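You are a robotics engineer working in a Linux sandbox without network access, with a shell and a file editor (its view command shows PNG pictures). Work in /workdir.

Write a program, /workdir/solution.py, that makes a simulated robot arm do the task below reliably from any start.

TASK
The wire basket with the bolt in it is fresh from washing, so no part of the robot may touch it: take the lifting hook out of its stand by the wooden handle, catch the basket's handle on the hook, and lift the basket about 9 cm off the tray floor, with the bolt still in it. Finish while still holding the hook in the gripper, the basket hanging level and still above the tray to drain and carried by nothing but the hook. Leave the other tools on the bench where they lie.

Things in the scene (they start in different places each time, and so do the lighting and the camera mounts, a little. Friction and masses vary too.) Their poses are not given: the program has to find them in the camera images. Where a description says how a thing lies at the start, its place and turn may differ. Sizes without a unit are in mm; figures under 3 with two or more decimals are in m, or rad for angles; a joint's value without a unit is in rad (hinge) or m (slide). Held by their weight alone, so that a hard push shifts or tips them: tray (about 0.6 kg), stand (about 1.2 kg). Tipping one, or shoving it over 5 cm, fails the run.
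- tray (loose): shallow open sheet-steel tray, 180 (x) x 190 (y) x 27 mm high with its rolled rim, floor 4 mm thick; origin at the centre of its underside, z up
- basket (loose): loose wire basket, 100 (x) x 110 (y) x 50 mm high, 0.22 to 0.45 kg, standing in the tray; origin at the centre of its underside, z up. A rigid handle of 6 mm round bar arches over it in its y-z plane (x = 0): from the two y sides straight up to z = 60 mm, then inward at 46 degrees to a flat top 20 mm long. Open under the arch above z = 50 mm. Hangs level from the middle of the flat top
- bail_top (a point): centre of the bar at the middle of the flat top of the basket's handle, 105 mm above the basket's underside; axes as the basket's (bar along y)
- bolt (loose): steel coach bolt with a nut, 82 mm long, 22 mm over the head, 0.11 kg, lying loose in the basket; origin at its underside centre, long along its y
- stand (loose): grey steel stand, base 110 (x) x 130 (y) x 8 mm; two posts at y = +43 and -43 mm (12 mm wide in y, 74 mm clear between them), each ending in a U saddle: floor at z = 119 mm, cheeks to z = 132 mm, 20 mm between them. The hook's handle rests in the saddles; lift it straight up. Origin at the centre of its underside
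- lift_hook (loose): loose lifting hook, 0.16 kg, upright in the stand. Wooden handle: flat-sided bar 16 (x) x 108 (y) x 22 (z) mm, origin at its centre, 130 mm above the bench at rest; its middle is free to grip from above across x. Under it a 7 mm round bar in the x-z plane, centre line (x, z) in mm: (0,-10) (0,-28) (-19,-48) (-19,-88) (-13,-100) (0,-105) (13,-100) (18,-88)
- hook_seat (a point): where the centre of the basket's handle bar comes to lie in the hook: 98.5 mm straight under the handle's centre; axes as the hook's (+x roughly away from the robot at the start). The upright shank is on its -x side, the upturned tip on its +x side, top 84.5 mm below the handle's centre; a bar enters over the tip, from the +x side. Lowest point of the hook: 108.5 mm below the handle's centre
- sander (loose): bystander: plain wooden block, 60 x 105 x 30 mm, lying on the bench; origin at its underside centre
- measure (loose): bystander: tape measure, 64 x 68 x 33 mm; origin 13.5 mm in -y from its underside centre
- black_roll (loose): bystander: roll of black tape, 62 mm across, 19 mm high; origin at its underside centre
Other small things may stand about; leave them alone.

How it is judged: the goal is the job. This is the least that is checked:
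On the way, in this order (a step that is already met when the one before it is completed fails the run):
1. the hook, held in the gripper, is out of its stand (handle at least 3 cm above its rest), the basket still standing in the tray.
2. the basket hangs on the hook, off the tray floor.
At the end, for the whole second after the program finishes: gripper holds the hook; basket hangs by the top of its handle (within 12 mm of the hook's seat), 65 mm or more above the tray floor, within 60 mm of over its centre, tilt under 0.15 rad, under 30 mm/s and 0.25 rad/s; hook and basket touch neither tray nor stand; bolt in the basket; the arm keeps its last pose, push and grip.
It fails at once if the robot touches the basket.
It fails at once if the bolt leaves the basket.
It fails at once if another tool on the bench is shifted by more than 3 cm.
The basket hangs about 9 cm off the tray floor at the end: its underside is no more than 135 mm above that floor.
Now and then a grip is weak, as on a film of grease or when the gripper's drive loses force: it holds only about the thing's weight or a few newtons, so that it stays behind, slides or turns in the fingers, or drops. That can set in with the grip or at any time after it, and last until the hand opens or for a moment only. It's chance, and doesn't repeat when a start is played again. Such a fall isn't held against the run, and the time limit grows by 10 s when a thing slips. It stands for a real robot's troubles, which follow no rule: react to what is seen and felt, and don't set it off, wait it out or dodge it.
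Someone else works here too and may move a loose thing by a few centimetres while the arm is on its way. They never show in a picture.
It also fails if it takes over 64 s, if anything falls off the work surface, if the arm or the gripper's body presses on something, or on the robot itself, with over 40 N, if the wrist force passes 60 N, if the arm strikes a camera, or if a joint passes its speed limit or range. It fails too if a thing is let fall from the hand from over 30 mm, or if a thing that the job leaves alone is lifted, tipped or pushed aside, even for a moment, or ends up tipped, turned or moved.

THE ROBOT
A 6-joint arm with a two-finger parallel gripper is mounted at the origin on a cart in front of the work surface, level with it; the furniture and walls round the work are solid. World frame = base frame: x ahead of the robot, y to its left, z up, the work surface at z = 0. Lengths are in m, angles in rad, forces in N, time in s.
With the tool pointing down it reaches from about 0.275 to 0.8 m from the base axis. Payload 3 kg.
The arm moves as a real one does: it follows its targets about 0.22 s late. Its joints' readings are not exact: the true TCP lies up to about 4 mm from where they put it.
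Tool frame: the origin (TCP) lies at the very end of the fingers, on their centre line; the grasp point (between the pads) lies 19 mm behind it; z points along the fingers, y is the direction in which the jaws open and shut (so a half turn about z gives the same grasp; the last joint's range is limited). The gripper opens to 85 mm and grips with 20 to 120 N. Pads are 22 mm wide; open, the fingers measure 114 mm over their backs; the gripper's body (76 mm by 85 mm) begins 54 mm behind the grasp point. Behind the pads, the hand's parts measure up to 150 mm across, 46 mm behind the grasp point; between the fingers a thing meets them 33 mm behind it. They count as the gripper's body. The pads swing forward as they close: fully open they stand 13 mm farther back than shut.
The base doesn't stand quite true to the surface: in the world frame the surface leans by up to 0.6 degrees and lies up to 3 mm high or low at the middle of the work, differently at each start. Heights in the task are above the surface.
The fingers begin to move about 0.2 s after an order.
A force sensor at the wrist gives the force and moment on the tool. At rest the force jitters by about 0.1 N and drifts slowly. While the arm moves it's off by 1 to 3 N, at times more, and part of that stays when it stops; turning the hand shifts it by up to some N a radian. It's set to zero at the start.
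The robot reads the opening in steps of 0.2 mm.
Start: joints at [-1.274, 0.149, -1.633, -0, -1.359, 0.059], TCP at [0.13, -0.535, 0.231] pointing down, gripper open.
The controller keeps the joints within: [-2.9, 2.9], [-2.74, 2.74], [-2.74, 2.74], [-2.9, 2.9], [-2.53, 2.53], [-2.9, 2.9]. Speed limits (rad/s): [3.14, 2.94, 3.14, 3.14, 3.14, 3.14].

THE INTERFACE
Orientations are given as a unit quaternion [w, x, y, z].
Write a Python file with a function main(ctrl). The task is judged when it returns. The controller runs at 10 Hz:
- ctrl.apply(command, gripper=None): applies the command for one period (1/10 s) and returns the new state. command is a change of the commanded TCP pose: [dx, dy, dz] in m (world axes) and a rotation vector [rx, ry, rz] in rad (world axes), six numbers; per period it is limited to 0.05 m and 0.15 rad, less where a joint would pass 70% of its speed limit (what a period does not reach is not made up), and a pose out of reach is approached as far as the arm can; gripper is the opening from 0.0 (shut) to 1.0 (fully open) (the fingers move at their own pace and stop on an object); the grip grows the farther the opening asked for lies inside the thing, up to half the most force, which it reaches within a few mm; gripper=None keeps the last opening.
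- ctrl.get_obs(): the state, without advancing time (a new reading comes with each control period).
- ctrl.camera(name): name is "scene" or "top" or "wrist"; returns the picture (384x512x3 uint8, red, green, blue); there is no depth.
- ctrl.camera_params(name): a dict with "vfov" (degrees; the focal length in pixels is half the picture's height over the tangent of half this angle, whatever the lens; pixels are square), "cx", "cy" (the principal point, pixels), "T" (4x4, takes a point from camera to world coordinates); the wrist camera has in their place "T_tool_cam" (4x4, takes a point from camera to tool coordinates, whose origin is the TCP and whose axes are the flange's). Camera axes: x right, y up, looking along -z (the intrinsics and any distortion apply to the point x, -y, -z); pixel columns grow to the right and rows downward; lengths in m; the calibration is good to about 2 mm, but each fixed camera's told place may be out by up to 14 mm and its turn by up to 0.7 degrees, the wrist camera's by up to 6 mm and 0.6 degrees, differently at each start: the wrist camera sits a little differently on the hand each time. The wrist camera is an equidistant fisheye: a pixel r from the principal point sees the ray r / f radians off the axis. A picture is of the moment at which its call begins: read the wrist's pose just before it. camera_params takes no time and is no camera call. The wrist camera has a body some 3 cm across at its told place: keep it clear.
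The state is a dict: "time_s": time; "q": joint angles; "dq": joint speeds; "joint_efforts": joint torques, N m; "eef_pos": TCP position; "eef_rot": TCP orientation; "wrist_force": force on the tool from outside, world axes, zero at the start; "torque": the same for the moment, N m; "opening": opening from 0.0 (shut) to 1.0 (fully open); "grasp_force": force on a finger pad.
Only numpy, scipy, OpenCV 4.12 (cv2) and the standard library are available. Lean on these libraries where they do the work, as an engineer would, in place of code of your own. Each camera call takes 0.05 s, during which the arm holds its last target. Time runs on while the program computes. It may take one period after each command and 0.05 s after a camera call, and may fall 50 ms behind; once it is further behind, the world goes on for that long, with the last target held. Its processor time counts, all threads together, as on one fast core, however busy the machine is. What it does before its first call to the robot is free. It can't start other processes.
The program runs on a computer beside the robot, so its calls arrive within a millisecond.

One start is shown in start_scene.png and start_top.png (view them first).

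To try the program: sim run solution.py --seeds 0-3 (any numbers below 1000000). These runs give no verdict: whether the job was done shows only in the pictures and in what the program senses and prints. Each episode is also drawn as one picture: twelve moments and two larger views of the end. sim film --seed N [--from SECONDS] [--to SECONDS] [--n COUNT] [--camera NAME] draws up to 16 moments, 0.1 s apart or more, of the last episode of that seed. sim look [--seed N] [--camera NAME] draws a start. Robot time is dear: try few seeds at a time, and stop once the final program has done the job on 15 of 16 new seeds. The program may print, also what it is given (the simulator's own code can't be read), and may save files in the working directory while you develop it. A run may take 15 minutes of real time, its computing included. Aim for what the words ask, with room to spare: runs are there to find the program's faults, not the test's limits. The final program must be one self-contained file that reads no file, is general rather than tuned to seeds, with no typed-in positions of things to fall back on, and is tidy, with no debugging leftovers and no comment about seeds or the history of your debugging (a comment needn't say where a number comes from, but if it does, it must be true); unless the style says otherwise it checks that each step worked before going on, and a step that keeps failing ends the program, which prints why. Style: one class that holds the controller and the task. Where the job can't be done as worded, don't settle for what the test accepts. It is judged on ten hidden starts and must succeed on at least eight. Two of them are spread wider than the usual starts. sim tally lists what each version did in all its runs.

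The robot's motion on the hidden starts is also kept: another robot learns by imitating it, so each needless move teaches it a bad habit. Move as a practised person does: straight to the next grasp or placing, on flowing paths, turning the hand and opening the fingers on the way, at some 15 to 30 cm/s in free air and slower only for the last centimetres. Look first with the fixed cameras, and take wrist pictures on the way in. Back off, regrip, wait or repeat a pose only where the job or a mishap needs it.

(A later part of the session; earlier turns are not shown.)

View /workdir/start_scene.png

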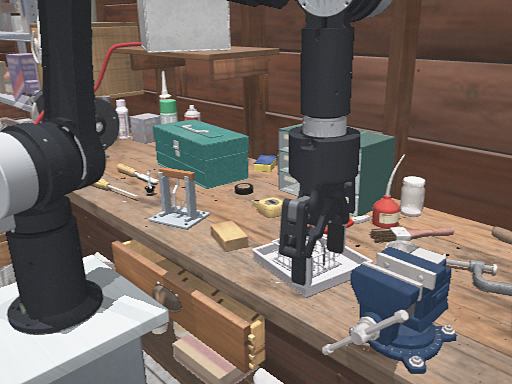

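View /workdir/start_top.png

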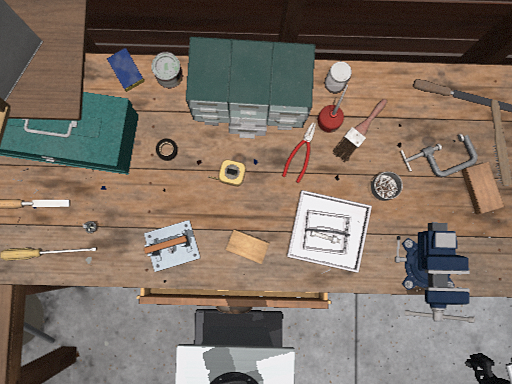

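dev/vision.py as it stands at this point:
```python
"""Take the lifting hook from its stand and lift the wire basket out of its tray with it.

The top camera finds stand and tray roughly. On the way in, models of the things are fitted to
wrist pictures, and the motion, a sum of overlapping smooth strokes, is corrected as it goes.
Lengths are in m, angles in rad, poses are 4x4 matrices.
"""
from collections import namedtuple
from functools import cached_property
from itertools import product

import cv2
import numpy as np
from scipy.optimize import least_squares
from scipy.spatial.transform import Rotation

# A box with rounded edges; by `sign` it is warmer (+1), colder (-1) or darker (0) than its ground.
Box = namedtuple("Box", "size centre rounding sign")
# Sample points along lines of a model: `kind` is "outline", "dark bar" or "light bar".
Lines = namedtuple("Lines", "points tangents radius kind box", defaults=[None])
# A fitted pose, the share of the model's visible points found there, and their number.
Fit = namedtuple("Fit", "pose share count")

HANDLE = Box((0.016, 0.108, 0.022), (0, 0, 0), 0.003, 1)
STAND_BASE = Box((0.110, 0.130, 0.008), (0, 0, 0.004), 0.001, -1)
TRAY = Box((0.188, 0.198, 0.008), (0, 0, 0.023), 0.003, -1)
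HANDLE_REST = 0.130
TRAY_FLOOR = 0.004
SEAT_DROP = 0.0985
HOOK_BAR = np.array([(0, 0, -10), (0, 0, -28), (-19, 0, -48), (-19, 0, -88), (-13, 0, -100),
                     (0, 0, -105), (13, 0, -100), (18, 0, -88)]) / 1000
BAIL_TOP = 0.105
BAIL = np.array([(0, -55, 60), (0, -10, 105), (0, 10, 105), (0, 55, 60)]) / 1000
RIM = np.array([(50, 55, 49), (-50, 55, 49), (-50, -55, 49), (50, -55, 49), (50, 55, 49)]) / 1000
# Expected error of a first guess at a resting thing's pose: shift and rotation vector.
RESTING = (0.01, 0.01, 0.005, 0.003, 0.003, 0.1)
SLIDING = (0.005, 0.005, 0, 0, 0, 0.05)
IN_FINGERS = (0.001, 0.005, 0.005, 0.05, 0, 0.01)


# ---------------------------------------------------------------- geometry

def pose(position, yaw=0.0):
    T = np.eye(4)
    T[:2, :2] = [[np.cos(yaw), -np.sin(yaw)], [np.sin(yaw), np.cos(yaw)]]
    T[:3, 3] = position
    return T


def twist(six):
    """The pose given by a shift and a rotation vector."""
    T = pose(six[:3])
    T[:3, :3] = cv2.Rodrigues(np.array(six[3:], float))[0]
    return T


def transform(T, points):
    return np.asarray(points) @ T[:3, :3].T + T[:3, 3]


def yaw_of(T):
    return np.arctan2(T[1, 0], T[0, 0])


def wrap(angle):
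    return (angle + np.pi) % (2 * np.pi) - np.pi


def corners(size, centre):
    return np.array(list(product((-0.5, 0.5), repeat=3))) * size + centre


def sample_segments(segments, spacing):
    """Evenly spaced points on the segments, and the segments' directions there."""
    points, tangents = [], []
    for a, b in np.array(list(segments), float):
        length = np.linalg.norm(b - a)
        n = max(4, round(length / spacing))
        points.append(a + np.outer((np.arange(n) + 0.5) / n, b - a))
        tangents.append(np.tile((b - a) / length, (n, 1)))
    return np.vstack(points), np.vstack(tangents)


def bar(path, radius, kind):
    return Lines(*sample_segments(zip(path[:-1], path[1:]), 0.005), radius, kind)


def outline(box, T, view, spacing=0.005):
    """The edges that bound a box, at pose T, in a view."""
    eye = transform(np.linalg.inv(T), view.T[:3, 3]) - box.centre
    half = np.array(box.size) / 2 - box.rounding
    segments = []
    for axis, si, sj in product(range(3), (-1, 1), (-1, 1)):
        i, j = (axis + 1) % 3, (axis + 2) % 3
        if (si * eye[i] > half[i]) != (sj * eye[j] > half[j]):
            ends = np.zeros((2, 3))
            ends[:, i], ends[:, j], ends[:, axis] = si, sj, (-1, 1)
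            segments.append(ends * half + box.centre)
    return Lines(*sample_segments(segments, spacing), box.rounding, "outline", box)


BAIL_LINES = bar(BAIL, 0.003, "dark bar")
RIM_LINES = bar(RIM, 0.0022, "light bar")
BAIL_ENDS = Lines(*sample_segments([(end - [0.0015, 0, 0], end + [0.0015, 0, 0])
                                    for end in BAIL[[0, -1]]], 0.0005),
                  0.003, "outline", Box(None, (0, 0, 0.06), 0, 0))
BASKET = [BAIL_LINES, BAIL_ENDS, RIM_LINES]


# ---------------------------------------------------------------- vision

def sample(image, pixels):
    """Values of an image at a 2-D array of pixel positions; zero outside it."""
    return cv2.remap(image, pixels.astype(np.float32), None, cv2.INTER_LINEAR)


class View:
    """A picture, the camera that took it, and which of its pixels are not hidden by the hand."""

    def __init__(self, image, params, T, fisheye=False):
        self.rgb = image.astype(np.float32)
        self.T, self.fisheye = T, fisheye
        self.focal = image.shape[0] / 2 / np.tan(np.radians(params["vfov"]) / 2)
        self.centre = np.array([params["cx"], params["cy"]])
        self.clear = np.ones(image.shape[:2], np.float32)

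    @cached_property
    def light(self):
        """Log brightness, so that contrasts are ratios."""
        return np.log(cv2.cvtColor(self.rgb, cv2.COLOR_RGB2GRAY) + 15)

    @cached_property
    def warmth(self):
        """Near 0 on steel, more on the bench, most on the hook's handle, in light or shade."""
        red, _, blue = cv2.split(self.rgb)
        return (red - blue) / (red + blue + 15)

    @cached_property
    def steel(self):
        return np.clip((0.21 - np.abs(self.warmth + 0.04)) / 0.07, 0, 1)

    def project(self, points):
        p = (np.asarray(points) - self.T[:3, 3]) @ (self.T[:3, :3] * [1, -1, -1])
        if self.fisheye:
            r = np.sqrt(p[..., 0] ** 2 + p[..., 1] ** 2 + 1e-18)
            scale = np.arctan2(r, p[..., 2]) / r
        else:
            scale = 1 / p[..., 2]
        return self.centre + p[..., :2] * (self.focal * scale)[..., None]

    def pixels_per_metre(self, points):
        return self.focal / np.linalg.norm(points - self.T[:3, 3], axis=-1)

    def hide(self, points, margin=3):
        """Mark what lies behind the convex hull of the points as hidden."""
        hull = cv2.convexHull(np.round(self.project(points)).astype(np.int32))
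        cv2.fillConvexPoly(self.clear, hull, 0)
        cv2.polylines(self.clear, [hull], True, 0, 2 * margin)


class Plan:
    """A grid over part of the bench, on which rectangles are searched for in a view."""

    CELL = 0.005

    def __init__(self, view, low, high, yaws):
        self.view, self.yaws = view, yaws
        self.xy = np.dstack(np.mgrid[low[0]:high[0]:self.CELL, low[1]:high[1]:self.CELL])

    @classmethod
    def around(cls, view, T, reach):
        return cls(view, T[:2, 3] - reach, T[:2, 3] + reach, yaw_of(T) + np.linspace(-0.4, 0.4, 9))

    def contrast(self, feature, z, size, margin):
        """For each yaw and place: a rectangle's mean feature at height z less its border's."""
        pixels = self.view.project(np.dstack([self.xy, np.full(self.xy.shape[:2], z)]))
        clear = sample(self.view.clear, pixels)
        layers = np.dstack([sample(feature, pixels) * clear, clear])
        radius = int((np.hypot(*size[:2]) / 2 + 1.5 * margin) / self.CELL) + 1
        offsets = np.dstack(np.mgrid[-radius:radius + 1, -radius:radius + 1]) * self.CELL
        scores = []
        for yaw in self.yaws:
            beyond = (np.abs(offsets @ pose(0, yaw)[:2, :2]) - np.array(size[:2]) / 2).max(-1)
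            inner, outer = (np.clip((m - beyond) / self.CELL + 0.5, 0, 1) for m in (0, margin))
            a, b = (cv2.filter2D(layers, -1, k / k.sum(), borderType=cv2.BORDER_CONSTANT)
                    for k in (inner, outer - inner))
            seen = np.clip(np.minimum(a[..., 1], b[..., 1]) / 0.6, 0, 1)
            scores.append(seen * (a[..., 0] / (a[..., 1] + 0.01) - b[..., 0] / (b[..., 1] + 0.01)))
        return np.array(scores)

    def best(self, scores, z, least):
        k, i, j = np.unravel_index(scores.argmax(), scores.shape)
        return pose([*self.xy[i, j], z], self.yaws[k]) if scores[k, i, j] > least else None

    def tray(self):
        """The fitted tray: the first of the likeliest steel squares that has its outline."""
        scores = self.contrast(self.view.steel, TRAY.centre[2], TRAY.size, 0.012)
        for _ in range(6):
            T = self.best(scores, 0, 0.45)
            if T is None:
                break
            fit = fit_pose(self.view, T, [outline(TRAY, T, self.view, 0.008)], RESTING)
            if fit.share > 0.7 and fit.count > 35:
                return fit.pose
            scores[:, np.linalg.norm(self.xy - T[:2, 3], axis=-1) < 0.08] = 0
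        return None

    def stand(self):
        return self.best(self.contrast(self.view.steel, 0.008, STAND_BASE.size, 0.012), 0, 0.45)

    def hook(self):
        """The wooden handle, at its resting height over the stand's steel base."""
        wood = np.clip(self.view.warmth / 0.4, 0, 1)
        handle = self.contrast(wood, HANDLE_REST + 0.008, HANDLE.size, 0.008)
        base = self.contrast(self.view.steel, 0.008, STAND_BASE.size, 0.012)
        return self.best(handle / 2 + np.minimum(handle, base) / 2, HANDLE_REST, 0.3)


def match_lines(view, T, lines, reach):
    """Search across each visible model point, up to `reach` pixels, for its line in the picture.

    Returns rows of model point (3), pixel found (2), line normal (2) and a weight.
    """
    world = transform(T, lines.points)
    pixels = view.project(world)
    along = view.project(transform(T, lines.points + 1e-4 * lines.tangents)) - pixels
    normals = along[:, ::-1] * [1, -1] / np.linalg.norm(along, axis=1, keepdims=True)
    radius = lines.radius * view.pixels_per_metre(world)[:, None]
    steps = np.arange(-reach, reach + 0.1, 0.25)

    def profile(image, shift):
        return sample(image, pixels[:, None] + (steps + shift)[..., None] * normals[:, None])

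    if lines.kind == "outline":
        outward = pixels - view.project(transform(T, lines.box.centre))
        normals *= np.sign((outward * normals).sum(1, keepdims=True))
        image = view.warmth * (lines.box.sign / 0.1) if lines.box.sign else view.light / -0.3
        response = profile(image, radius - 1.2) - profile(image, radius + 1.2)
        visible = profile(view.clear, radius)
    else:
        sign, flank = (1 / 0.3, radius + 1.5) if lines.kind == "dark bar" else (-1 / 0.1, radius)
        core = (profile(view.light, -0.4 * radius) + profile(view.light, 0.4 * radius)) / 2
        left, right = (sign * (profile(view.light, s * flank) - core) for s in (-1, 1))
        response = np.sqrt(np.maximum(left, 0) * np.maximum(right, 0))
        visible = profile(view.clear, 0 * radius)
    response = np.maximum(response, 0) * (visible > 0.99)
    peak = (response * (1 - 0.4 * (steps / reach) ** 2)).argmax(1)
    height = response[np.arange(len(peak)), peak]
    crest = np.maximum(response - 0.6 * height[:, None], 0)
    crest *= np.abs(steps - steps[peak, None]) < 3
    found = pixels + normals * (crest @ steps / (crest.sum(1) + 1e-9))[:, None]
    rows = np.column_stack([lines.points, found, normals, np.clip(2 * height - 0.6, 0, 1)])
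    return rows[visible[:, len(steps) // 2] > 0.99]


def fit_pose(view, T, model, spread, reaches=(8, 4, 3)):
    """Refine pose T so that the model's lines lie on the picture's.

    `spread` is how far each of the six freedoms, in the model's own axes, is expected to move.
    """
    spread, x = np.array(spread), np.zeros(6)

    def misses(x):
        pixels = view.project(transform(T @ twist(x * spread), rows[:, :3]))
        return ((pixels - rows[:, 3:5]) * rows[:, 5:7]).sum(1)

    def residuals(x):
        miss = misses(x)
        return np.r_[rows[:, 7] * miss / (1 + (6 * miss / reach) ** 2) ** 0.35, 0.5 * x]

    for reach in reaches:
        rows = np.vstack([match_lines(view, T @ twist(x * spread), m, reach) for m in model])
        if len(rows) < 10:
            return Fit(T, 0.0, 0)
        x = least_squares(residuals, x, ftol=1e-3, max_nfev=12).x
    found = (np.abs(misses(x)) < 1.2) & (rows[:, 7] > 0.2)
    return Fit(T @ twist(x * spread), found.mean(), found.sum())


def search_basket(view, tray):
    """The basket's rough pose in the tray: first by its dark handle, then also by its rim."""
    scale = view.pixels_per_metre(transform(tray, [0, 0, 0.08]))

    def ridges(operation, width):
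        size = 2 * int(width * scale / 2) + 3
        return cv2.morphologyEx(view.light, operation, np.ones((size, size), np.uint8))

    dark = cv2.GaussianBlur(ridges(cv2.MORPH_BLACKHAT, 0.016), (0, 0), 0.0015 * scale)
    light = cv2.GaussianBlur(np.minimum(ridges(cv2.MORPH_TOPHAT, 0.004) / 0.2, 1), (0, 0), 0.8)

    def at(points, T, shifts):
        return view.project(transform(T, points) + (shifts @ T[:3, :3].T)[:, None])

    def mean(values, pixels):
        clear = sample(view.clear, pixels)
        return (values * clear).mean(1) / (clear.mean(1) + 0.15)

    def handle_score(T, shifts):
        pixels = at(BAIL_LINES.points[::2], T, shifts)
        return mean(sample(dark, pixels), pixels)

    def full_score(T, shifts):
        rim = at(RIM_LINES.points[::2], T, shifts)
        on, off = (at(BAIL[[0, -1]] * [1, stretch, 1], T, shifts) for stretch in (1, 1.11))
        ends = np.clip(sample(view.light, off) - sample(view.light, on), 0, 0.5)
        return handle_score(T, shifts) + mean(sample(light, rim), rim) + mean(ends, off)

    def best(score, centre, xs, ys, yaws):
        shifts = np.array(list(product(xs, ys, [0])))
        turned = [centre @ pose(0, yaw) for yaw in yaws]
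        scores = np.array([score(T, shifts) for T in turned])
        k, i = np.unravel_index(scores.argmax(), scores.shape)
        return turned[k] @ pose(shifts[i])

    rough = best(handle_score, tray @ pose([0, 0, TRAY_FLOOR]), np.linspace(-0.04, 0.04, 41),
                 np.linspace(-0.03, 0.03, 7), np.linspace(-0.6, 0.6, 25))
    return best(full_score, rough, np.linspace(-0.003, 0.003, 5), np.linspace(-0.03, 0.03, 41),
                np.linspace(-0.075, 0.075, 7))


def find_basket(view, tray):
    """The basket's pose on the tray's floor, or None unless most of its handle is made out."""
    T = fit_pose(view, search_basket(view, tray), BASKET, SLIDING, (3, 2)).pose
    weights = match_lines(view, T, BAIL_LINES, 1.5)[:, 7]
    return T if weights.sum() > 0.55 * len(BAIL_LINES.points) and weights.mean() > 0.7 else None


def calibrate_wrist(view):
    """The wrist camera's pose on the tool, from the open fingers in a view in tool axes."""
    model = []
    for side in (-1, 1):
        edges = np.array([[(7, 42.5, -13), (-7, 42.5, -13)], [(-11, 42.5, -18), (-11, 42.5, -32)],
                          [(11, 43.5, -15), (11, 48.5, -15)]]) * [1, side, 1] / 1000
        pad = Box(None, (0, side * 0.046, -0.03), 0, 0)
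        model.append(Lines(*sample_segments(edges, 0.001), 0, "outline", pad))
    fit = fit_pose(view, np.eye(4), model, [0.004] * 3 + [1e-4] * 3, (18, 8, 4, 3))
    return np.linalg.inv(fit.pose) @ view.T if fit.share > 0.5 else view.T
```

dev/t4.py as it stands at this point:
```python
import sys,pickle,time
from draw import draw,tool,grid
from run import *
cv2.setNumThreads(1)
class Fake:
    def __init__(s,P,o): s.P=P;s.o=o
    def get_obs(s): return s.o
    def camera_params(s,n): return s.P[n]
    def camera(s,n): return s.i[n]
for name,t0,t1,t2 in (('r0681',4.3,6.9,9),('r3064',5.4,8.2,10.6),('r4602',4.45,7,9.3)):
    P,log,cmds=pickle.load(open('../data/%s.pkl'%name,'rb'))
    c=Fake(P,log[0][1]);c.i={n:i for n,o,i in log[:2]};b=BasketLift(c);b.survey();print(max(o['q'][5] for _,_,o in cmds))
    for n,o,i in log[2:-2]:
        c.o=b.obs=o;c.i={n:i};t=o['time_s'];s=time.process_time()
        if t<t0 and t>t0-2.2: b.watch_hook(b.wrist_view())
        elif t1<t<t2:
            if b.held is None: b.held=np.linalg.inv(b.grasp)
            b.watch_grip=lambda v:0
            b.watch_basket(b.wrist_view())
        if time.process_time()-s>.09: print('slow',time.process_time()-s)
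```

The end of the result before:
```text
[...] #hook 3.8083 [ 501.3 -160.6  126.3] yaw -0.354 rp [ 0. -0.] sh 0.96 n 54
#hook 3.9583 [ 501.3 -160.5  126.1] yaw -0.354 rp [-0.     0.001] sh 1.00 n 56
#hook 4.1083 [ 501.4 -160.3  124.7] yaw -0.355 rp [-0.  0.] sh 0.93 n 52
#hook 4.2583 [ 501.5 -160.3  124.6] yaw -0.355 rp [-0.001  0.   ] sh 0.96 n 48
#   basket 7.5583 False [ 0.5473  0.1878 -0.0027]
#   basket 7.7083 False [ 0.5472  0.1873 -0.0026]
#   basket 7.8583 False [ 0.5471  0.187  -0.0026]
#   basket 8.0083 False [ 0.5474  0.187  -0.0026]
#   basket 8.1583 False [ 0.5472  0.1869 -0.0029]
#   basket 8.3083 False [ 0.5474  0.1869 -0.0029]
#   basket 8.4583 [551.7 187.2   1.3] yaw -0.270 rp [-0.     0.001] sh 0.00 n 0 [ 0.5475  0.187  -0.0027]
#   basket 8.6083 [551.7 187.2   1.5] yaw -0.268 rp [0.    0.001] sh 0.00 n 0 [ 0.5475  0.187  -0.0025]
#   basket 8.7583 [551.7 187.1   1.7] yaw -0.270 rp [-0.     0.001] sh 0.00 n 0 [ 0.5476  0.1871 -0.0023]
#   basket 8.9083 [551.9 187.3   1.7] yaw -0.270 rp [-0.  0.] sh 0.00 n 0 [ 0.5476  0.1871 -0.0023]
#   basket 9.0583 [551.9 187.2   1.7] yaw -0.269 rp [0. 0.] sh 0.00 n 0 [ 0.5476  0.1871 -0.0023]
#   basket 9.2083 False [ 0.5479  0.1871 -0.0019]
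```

```bash
cd /workdir/dev; python3 - <<'E'
s=open('vision.py').read()
s=s.replace('''        scores = np.array([score(T, shifts) for T in turned])
''','''        scores = np.array([score(T, shifts) * fits_in_tray(T, shifts) for T in turned])
''')
s=s.replace('''    def best(score, centre''','''    def fits_in_tray(T, shifts):
        rim = transform(np.linalg.inv(tray) @ T, RIM + shifts[:, None])
        return (np.abs(rim[..., :2]) < (0.087, 0.092)).all((1, 2))

    def best(score, centre''')
s=s.replace('''    return T if weights.sum() > 0.55 * len(BAIL_LINES.points) and weights.mean() > 0.7 else None''','''    print("#   w", len(weights), round(weights.sum(), 1), len(BAIL_LINES.points), round(fit.share,2), end=" ")
    return T if weights.sum() > 0.45 * len(BAIL_LINES.points) and fit.share > 0.5 else None''')
s=s.replace("T = fit_pose(view, search_basket(view, tray), BASKET, SLIDING, (3, 2)).pose","fit = fit_pose(view, search_basket(view, tray), BASKET, SLIDING, (3, 2))\n    T = fit.pose")
open('vision.py','w').write(s)
E
cat vision.py task.py rec.py > run.py; python3 t4.py | grep -v '#hook' | cut -c1-90; cd ..; sim run dev/run.py --seeds 0-3
```

```text
#top [ 0.42 -0.17  0.13] [0.5422 0.1843 0.0043] [0.5521 0.1828 0.0083] -0.1489568370818354
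#q6 2.098406594326718
2.151354480644572
#   w 23 20.0 30 0.63 #   basket 7.5417 [544.7 184.8   4.8] yaw -0.162 rp [0.    0.001] sh
#   w 17 17.0 30 0.53 #   basket 7.6917 [545.2 186.4   4.8] yaw -0.162 rp [0.    0.001] sh
#   w 20 17.0 30 0.52 #   basket 7.8417 [545.6 190.    4.9] yaw -0.146 rp [0.    0.001] sh
#   w 15 15.0 30 0.54 #   basket 7.9917 [545.6 190.    5. ] yaw -0.143 rp [0.001 0.001] sh
#   w 23 21.0 30 0.58 #   basket 8.1417 [545.6 190.2   4.7] yaw -0.144 rp [0.    0.001] sh
#   w 26 23.4 30 0.56 #   basket 8.2917 [545.2 189.3   4.7] yaw -0.143 rp [0.    0.001] sh
#   w 21 21.0 30 0.58 #   basket 8.4417 [544.8 189.6   4.8] yaw -0.136 rp [0.    0.001] sh
#   w 18 18.0 30 0.56 #   basket 8.5917 [544.4 189.2   4.9] yaw -0.129 rp [0.    0.001] sh
#   w 18 18.0 30 0.72 #   basket 8.7417 [544.5 189.4   5. ] yaw -0.131 rp [0.    0.001] sh
#   w 18 17.8 30 0.66 #   basket 8.8917 [544.4 189.4   4.9] yaw -0.132 rp [0.    0.001] sh
#top [0.37 0.25 0.13] [ 0.4678 -0.1854 -0.0107] [ 0.4546 -0.179  -0.0067] 0.19407030662272
#q6 2.348857218765481
2.3127892106278707
#   w 10 9.0 30 0.48 #   basket 8.425 False [ 0.4788 -0.2007 -0.0027]
#   w 17 16.8 30 0.64 #   basket 8.575 [ 465.9 -197.1    1.2] yaw 0.204 rp [-0.  0.] sh 0.
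#   w 30 28.4 30 0.48 #   basket 8.725 False [ 0.4781 -0.1996 -0.0028]
#   w 30 29.0 30 0.54 #   basket 8.875 [ 465.9 -196.7    1. ] yaw 0.207 rp [-0. -0.] sh 0.
#   w 30 28.1 30 0.51 #   basket 9.025 [ 465.8 -196.6    1.1] yaw 0.207 rp [-0.001 -0.   ]
#   w 30 27.2 30 0.58 #   basket 9.175 [ 465.7 -196.5    1.2] yaw 0.204 rp [-0.001  0.   ]
#   w 30 27.8 30 0.6 #   basket 9.325 [ 465.6 -196.4    1.2] yaw 0.205 rp [-0.001  0.001] 
#   w 30 27.5 30 0.63 #   basket 9.475 [ 465.6 -196.3    1.1] yaw 0.205 rp [-0.001  0.   ]
#   w 27 26.4 30 0.57 #   basket 9.625 [ 465.6 -196.4    1.1] yaw 0.205 rp [-0.     0.001]
#   w 23 22.6 30 0.56 #   basket 9.775 [ 465.7 -196.5    1.2] yaw 0.204 rp [-0.  0.] sh 0.
#   w 20 19.9 30 0.59 #   basket 9.925 [ 465.7 -196.7    1.2] yaw 0.201 rp [-0.  0.] sh 0.
#   w 19 18.6 30 0.6 #   basket 10.075 [ 465.6 -196.6    1.2] yaw 0.205 rp [-0.     0.001]
#   w 18 17.7 30 0.62 #   basket 10.225 [ 465.5 -196.5    1.3] yaw 0.206 rp [-0.     0.001
#   w 18 16.8 30 0.59 #   basket 10.375 [ 465.4 -196.6    1.3] yaw 0.208 rp [-0.  0.] sh 0
#   w 17 13.4 30 0.31 #   basket 10.525 False [ 0.4774 -0.1992 -0.0026]
#top [ 0.515 -0.155  0.13 ] [0.562  0.1901 0.0057] [0.5655 0.1877 0.0097] -0.2724753335977
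#q6 2.2225475956937606
2.272247675931077
#   w 4 3.8 30 0.26 #   basket 7.5583 False [ 0.5473  0.1878 -0.0027]
#   w 8 4.8 30 0.17 #   basket 7.7083 False [ 0.5472  0.1873 -0.0026]
#   w 4 3.0 30 0.39 #   basket 7.8583 False [ 0.5471  0.187  -0.0026]
#   w 10 7.4 30 0.23 #   basket 8.0083 False [ 0.5474  0.187  -0.0026]
#   w 6 4.9 30 0.58 #   basket 8.1583 False [ 0.5472  0.1869 -0.0029]
#   w 19 16.4 30 0.72 #   basket 8.3083 [551.7 187.3   1.1] yaw -0.269 rp [-0.     0.001] 
#   w 19 18.1 30 0.81 #   basket 8.4583 [551.7 187.2   1.3] yaw -0.270 rp [-0.     0.001] 
#   w 17 17.0 30 0.84 #   basket 8.6083 [551.7 187.2   1.5] yaw -0.268 rp [0.    0.001] sh
#   w 17 16.9 30 0.86 #   basket 8.7583 [551.7 187.1   1.7] yaw -0.270 rp [-0.     0.001] 
#   w 18 18.0 30 0.85 #   basket 8.9083 [551.9 187.3   1.7] yaw -0.270 rp [-0.  0.] sh 0.0
#   w 18 18.0 30 0.85 #   basket 9.0583 [551.9 187.2   1.7] yaw -0.269 rp [0. 0.] sh 0.00 
#   w 14 10.3 30 0.33 #   basket 9.2083 False [ 0.5479  0.1871 -0.0019]
seed 0: ran (15.47 s, 0.17 s of it while the program computed)
  peaks (forces smoothed over 0.04 s; joint_speed as a share of its limit): {'wrist_N': 12.19, 'joint_speed': 0.29}
  printed:
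    /workdir/data/r0681 14.1 s: the basket hangs on the hook
seed 1: ran (17.22 s, 0.17 s of it while the program computed)
  peaks (forces smoothed over 0.04 s; joint_speed as a share of its limit): {'wrist_N': 10.71, 'joint_speed': 0.35}
  printed:
    /workdir/data/r3064 15.8 s: the basket hangs on the hook
seed 2: ran (15.76 s, 0.16 s of it while the program computed)
  peaks (forces smoothed over 0.04 s; joint_speed as a share of its limit): {'wrist_N': 11.47, 'joint_speed': 0.28}
  printed:
    /workdir/data/r4602 14.4 s: the basket hangs on the hook
seed 3: ran (15.97 s, 0.17 s of it while the program computed)
  peaks (forces smoothed over 0.04 s; joint_speed as a share of its limit): {'wrist_N': 7.42, 'joint_speed': 0.27}
  printed:
    /workdir/data/r1140 14.6 s: the basket hangs on the hook
seed 0 drawn, picture: /workdir/pics/film_10_0.png
seed 1 drawn, picture: /workdir/pics/film_10_1.png
seed 2 drawn, picture: /workdir/pics/film_10_2.png
seed 3 drawn, picture: /workdir/pics/film_10_3.png
4 run
```

```bash
cd /workdir/dev; cat ../data/r1140.txt | cut -c1-130; grep loaded ../data/*.txt; python3 -c "import matplotlib" ; cat > plot.py <<'E'
import sys,pickle,cv2,numpy as np
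def panel(t,Y,lo,hi,title,W=520,H=230):
    im=np.full((H,W,3),255,np.uint8);X=lambda a:((a-t[0])/(t[-1]-t[0])*(W-1))
    for s in range(int(t[0])+1,int(t[-1])+1): cv2.line(im,(int(X(s)),0),(int(X(s)),H),(225,225,225));cv2.putText(im,str(s),(int(X(s)),H-3),0,.3,(0,0,0))
    for k in range(5): cv2.line(im,(0,k*H//4),(W,k*H//4),(200,200,200) if k%4 else (0,0,0))
    for y,c in zip(Y.T,[(0,0,255),(0,160,0),(255,0,0),(0,0,0)]): cv2.polylines(im,[np.c_[X(t),(hi-y)/(hi-lo)*H].astype(np.int32)],False,c,1,cv2.LINE_AA)
    cv2.putText(im,'%s [%g,%g]'%(title,lo,hi),(5,14),0,.45,(0,0,0));return im
rows=[]
for n in sys.argv[1:]:
    P,log,cmds=pickle.load(open('../data/%s.pkl'%n,'rb'));g=lambda k:np.array([o[k] for _,_,o in cmds])
    t,p,f,q=g('time_s'),g('eef_pos'),g('wrist_force'),g('torque');v=np.diff(p,axis=0)/np.diff(t)[:,None];m=t>t[-1]-6
    w=max(1,-np.median(f[-8:,2])-1.57)
    rows.append(np.hstack([panel(t[1:],np.c_[v,np.linalg.norm(v,axis=1)],-.4,.4,n+' vel'),panel(t,f,-10,10,'F'),panel(t[m],(q[m]-q[-8:].mean(0))/w/.27*10.5,-.5,.5,'swing rad/s')]))
cv2.imwrite('../m.png',np.vstack(rows))
E
python3 plot.py r0681 r3064 r4602 r1140
```

View /workdir/m.png

```text
#top [0.56 0.1  0.13] [ 0.4093 -0.159   0.    ] [ 0.4014 -0.1624  0.004 ] 0.02595042788469281
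#q6 2.056335996511595
#hook 3.1667 [560.2 122.  130.2] yaw -0.272 rp [ 0. -0.] sh 0.74 n 17
#hook 3.3167 [559.5 116.5 122.5] yaw -0.270 rp [0.001 0.   ] sh 1.00 n 42
#hook 3.4667 [558.7 115.  125.6] yaw -0.269 rp [0.002 0.   ] sh 0.95 n 53
#hook 3.6167 [554.8 100.7 123.2] yaw -0.267 rp [0.001 0.   ] sh 0.71 n 40
#hook 3.7667 [558.6 114.8 125.3] yaw -0.266 rp [0. 0.] sh 0.89 n 50
#hook 3.9167 [558.6 114.7 124.8] yaw -0.267 rp [0. 0.] sh 0.95 n 53
#hook 4.0667 [558.5 114.7 124.6] yaw -0.267 rp [0. 0.] sh 0.93 n 52
#hook 4.2167 [558.4 114.7 125.4] yaw -0.266 rp [0. 0.] sh 0.91 n 51
#hook 4.3667 [558.2 114.7 125.6] yaw -0.266 rp [0. 0.] sh 0.95 n 53
#hook 4.5167 [558.1 114.7 124.4] yaw -0.266 rp [0.001 0.   ] sh 0.94 n 49
#hook 4.6667 [558.1 114.8 124.6] yaw -0.266 rp [0.001 0.   ] sh 0.96 n 44
#held 5.4167 [ 0.  -0.1  0.8] yaw 0.001 rp [0.    0.006] sh 1.00 n 53 [-0.62 -0.08  7.05] 59.4
#held 5.5667 [ 0.  -0.1  0.7] yaw 0.001 rp [0.    0.005] sh 1.00 n 53 [-0.62  0.    7.06] 59.4
#held 5.7167 [ 0.  -0.1  0.8] yaw 0.001 rp [0.    0.008] sh 1.00 n 53 [ 4.35 -0.42 -3.97] 58.5
#held 5.8667 [ 0.  -0.1  0.8] yaw 0.000 rp [0.    0.014] sh 1.00 n 53 [-0.24  1.02 -2.26] 58.7
#held 6.0167 [ 0.  -0.1  0.8] yaw 0.001 rp [0.    0.007] sh 0.98 n 52 [-0.22 -0.7  -2.49] 58.7
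#held 6.1667 [ 0.1  0.1 -0.2] yaw -0.002 rp [ 0.    -0.012] sh 0.98 n 53 [-0.26 -1.11 -1.57] 58.7
#held 6.3167 [ 0.  -0.   0.5] yaw 0.001 rp [-0.    -0.001] sh 0.98 n 53 [-0.61  0.26 -1.89] 58.7
#held 6.4667 [ 0.1 -0.1  0.6] yaw -0.001 rp [-0.     0.005] sh 1.00 n 53 [ 0.67 -0.48 -1.46] 58.7
#held 6.6167 [ 0.2 -0.   0.5] yaw -0.002 rp [-0.     0.005] sh 0.98 n 53 [ 1.33  1.63 -0.35] 58.7
#held 6.7667 [ 0.1 -0.1  0.6] yaw -0.002 rp [-0.     0.006] sh 1.00 n 53 [ 1.34  2.26 -1.43] 58.7
#held 6.9167 [ 0.1 -0.1  0.6] yaw -0.001 rp [-0.     0.004] sh 0.98 n 53 [ 1.71 -0.12 -1.46] 58.7
#held 7.0667 [ 0.1 -0.   0.2] yaw 0.000 rp [-0.    -0.007] sh 0.96 n 52 [ 0.83 -0.32 -1.11] 58.8
#held 7.2167 [0.1 0.  0.1] yaw 0.001 rp [-0.    -0.003] sh 0.98 n 53 [ 0.15  0.07 -2.63] 58.8
#   w 9 9.0 30 0.39 #   basket 7.2167 False [ 0.4098 -0.1452 -0.0068]
#held 7.3667 [ 0.  -0.3 -0.5] yaw 0.000 rp [-0.    -0.021] sh 0.91 n 50 [ 0.62  0.12 -1.55] 58.8
#   w 17 17.0 30 0.67 #   basket 7.3667 [ 400.4 -147.4   -2.6] yaw 0.035 rp [0. 0.] sh 0.00 n 0 [ 0.4098 -0.145  -0.0066]
#held 7.5167 [ 0.1 -0.   0.2] yaw 0.000 rp [-0.    -0.001] sh 0.98 n 53 [ 1.58  0.18 -3.14] 58.8
#   w 30 28.0 30 0.55 #   basket 7.5167 [ 399.7 -148.    -3.3] yaw 0.030 rp [0.    0.001] sh 0.00 n 0 [ 0.4099 -0.1446 -0.0073]
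#held 7.6667 [ 0.  -0.   0.5] yaw 0.000 rp [0.    0.001] sh 0.94 n 51 [-0.95 -1.43 -1.43] 58.8
#   w 25 24.9 30 0.56 #   basket 7.6667 [ 400.  -147.3   -3.3] yaw 0.030 rp [0.001 0.001] sh 0.00 n 0 [ 0.41   -0.1442 -0.0073]
#held 7.8167 [ 0.1  0.  -0. ] yaw 0.000 rp [-0.    -0.001] sh 0.96 n 52 [-1.15 -1.71 -0.97] 58.8
#   w 16 15.1 30 0.49 #   basket 7.8167 False [ 0.4099 -0.1441 -0.007 ]
#held 7.9667 [0.1 0.  0.4] yaw 0.001 rp [-0.    -0.003] sh 0.94 n 51 [-0.73 -0.6  -0.94] 58.8
#   w 24 23.8 30 0.64 #   basket 7.9667 [ 399.4 -147.    -2.7] yaw 0.021 rp [0.001 0.001] sh 0.00 n 0 [ 0.4099 -0.1437 -0.0067]
#held 8.1167 [ 0.   0.  -0.2] yaw 0.001 rp [-0.    -0.005] sh 0.96 n 52 [-0.18 -0.88 -0.83] 58.8
#   w 30 28.8 30 0.64 #   basket 8.1167 [ 399.4 -147.4   -2.6] yaw 0.022 rp [ 0. -0.] sh 0.00 n 0 [ 0.4099 -0.1436 -0.0066]
#held 8.2667 [0.1 0.  0. ] yaw -0.000 rp [ 0.    -0.002] sh 0.93 n 50 [-1.08  0.42 -0.44] 58.8
#   w 30 28.8 30 0.71 #   basket 8.2667 [ 399.4 -147.6   -2.5] yaw 0.028 rp [-0. -0.] sh 0.00 n 0 [ 0.4099 -0.1436 -0.0065]
#held 8.4167 [ 0.1  0.1 -0.3] yaw 0.000 rp [-0.    -0.002] sh 0.93 n 50 [-0.27 -0.8  -1.98] 58.8
#   w 30 29.0 30 0.74 #   basket 8.4167 [ 399.3 -147.5   -2.5] yaw 0.030 rp [-0.  0.] sh 0.00 n 0 [ 0.4098 -0.1436 -0.0065]
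#held 8.5667 [ 0.1  0.1 -0.2] yaw 0.000 rp [-0. -0.] sh 0.94 n 51 [ 0.91 -0.01 -2.38] 58.8
#   w 27 26.9 30 0.79 #   basket 8.5667 [ 399.2 -147.5   -2.5] yaw 0.027 rp [-0. -0.] sh 0.00 n 0 [ 0.4097 -0.1435 -0.0065]
#held 8.7167 [ 0.1  0.  -0.2] yaw 0.001 rp [-0.    -0.004] sh 0.98 n 53 [-0.26 -0.34 -2.72] 58.8
#   w 22 22.0 30 0.76 #   basket 8.7167 [ 399.2 -147.7   -2.3] yaw 0.033 rp [0. 0.] sh 0.00 n 0 [ 0.4096 -0.1435 -0.0063]
#held 8.8667 [0.1 0.  0.1] yaw -0.001 rp [-0.     0.004] sh 0.98 n 53 [-0.51 -0.43 -1.91] 58.8
#   w 19 19.0 30 0.71 #   basket 8.8667 [ 398.9 -147.7   -2.3] yaw 0.033 rp [-0.  0.] sh 0.00 n 0 [ 0.4096 -0.1435 -0.0063]
#held 9.0167 [ 0.1  0.1 -0.3] yaw 0.001 rp [-0.    -0.006] sh 0.98 n 53 [-0.35 -0.   -2.6 ] 58.8
#   w 18 18.0 30 0.69 #   basket 9.0167 [ 398.9 -147.6   -2.3] yaw 0.033 rp [0. 0.] sh 0.00 n 0 [ 0.4096 -0.1435 -0.0063]
#held 9.1667 [0.1 0.  0.2] yaw -0.000 rp [-0.     0.006] sh 0.98 n 53 [ 0.52  0.06 -0.97] 58.8
#   w 18 18.0 30 0.73 #   basket 9.1667 [ 398.9 -147.7   -2.4] yaw 0.031 rp [0. 0.] sh 0.00 n 0 [ 0.4096 -0.1435 -0.0064]
#held 9.3167 [ 0.1 -0.   0.4] yaw -0.001 rp [-0.     0.011] sh 0.98 n 53 [-0.23 -0.94 -1.79] 58.8
#   w 18 18.0 30 0.68 #   basket 9.3167 [ 398.9 -147.8   -2.5] yaw 0.030 rp [0. 0.] sh 0.00 n 0 [ 0.4095 -0.1435 -0.0065]
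#held 9.4667 [ 0.1  0.  -0. ] yaw -0.000 rp [-0.     0.001] sh 0.96 n 52 [ 0.11 -0.47 -1.38] 58.8
#held 9.6167 [ 0.1  0.  -0.2] yaw -0.000 rp [ 0.    -0.003] sh 0.96 n 52 [-0.23 -0.2  -1.79] 58.8
#held 9.7667 [ 0.1  0.  -0.2] yaw -0.000 rp [ 0.    -0.002] sh 0.96 n 52 [ 0.42 -0.06 -1.5 ] 58.8
#held 9.9167 [ 0.1  0.  -0. ] yaw 0.000 rp [-0. -0.] sh 0.98 n 53 [-0.04 -0.07 -2.12] 58.8
#held 10.0667 [ 0.1  0.  -0.1] yaw 0.000 rp [-0.    -0.002] sh 0.98 n 53 [ 0.15  0.58 -2.12] 58.8
#held 10.2167 [ 0.  0. -0.] yaw 0.002 rp [0.    0.003] sh 1.00 n 54 [-0.05 -0.31 -1.81] 58.8
#held 10.3667 [0.1 0.  0.1] yaw 0.000 rp [0.    0.005] sh 0.96 n 52 [-0.58  0.06 -2.15] 58.8
#held 10.5167 [0.1 0.  0.1] yaw 0.001 rp [0.    0.001] sh 0.98 n 53 [-0.59 -0.24 -4.84] 58.4
#loaded 10.5167 -0.0016598714592934438
#held 10.6667 [0.1 0.  0.1] yaw -0.000 rp [-0.  0.] sh 0.96 n 52 [-0.08 -0.11 -7.02] 58.4
#held 10.8167 [ 0.2  0.  -0.2] yaw -0.002 rp [-0.     0.001] sh 0.93 n 50 [-0.    0.04 -6.59] 58.4
#held 10.9667 [0.1 0.  0. ] yaw -0.000 rp [-0.     0.004] sh 0.96 n 52 [-0.01 -0.07 -6.72] 58.4
#held 11.1167 [ 0.2  0.  -0. ] yaw -0.003 rp [-0.     0.004] sh 0.96 n 52 [ 0.28 -0.01 -6.96] 58.4
#held 11.2667 [ 0.2  0.1 -0.2] yaw -0.003 rp [-0.     0.002] sh 0.96 n 52 [-0.22 -0.08 -7.4 ] 58.4
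#held 11.4167 [ 0.1  0.  -0.1] yaw -0.000 rp [-0.     0.004] sh 0.96 n 52 [ 0.23 -0.12 -7.2 ] 58.4
#held 11.5667 [ 0.2  0.  -0. ] yaw -0.002 rp [-0.     0.001] sh 0.94 n 51 [-0.51  0.55 -6.89] 58.5
#held 11.7167 [ 0.1  0.1 -0.1] yaw 0.001 rp [-0.    -0.001] sh 0.93 n 50 [-0.23  0.52 -7.07] 58.5
#held 11.8667 [ 0.   0.1 -0.2] yaw 0.002 rp [-0.    -0.005] sh 0.87 n 47 [ 1.29  0.49 -7.29] 58.5
#held 12.0167 [ 0.1  0.1 -0.2] yaw -0.001 rp [ 0.    -0.002] sh 0.93 n 50 [ 0.42 -0.31 -6.67] 58.5
#held 12.1667 [ 0.1  0.1 -0.2] yaw -0.000 rp [ 0.    -0.001] sh 0.94 n 51 [ 0.   -0.17 -6.13] 58.5
#held 12.3167 [ 0.1  0.1 -0.4] yaw 0.001 rp [-0.    -0.003] sh 1.00 n 54 [-0.11  0.01 -6.6 ] 58.5
#held 12.4667 [ 0.1  0.1 -0.1] yaw -0.000 rp [ 0.    -0.003] sh 0.94 n 51 [-0.15 -0.24 -6.85] 58.5
#done 12.4667
#held 12.6167 [ 0.1  0.  -0.2] yaw 0.000 rp [-0.    -0.003] sh 0.96 n 52 [ 0.27  0.   -6.87] 58.5
#held 12.7667 [ 0.1  0.1 -0.1] yaw -0.000 rp [ 0. -0.] sh 0.96 n 52 [-0.03 -0.25 -6.78] 58.5
#held 12.9167 [ 0.   0.1 -0. ] yaw 0.002 rp [-0.    -0.001] sh 0.96 n 52 [ 0.36  0.13 -6.84] 58.5
#held 13.0667 [ 0.1  0.1 -0.5] yaw -0.001 rp [ 0.    -0.007] sh 1.00 n 54 [-0.05  0.06 -6.92] 58.5
#held 13.2167 [ 0.1  0.1 -0.4] yaw -0.000 rp [ 0.    -0.007] sh 0.96 n 52 [-0.17 -0.17 -6.73] 58.5
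#held 13.3667 [ 0.1  0.1 -0.4] yaw 0.000 rp [-0.    -0.007] sh 0.96 n 52 [-0.03 -0.08 -6.77] 58.5
#held 13.5167 [ 0.1  0.1 -0.3] yaw 0.000 rp [-0.    -0.006] sh 0.96 n 52 [-0.01 -0.16 -6.85] 58.5
#held 13.6667 [0.1 0.  0. ] yaw 0.000 rp [0.    0.001] sh 0.94 n 51 [ 0.06  0.05 -6.9 ] 58.5
#held 13.8167 [-0.   0.1 -0.3] yaw 0.003 rp [-0.    -0.006] sh 0.96 n 52 [ 0.11 -0.13 -6.81] 58.5
#held 13.9667 [ 0.1  0.1 -0.4] yaw 0.000 rp [-0.    -0.005] sh 0.98 n 53 [ 0.08 -0.07 -6.94] 58.5
#held 14.1167 [0.1 0.  0. ] yaw 0.000 rp [0.    0.001] sh 0.96 n 52 [ 0.11  0.08 -6.88] 58.5
#held 14.2667 [ 0.1  0.1 -0.3] yaw 0.000 rp [-0.    -0.003] sh 0.94 n 51 [-0.1   0.09 -6.89] 58.5
#held 14.4167 [ 0.1  0.1 -0.2] yaw 0.000 rp [-0.    -0.003] sh 0.96 n 52 [-0.02 -0.03 -6.77] 58.5
#held 14.5667 [ 0.1  0.  -0.1] yaw 0.001 rp [0. 0.] sh 0.98 n 53 [ 0.07  0.02 -7.01] 58.5
14.6 s: the basket hangs on the hook
../data/r0681.txt:#loaded 10.025 -0.0005732120203690849
../data/r1140.txt:#loaded 10.5167 -0.0016598714592934438
../data/r3064.txt:#loaded 11.7667 0.0009498975224464246
../data/r4602.txt:#loaded 10.3083 -0.0010850877764881917
Traceback (most recent call last):
  File "<string>", line 1, in <module>
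    import matplotlib
ModuleNotFoundError: No module named 'matplotlib'
```

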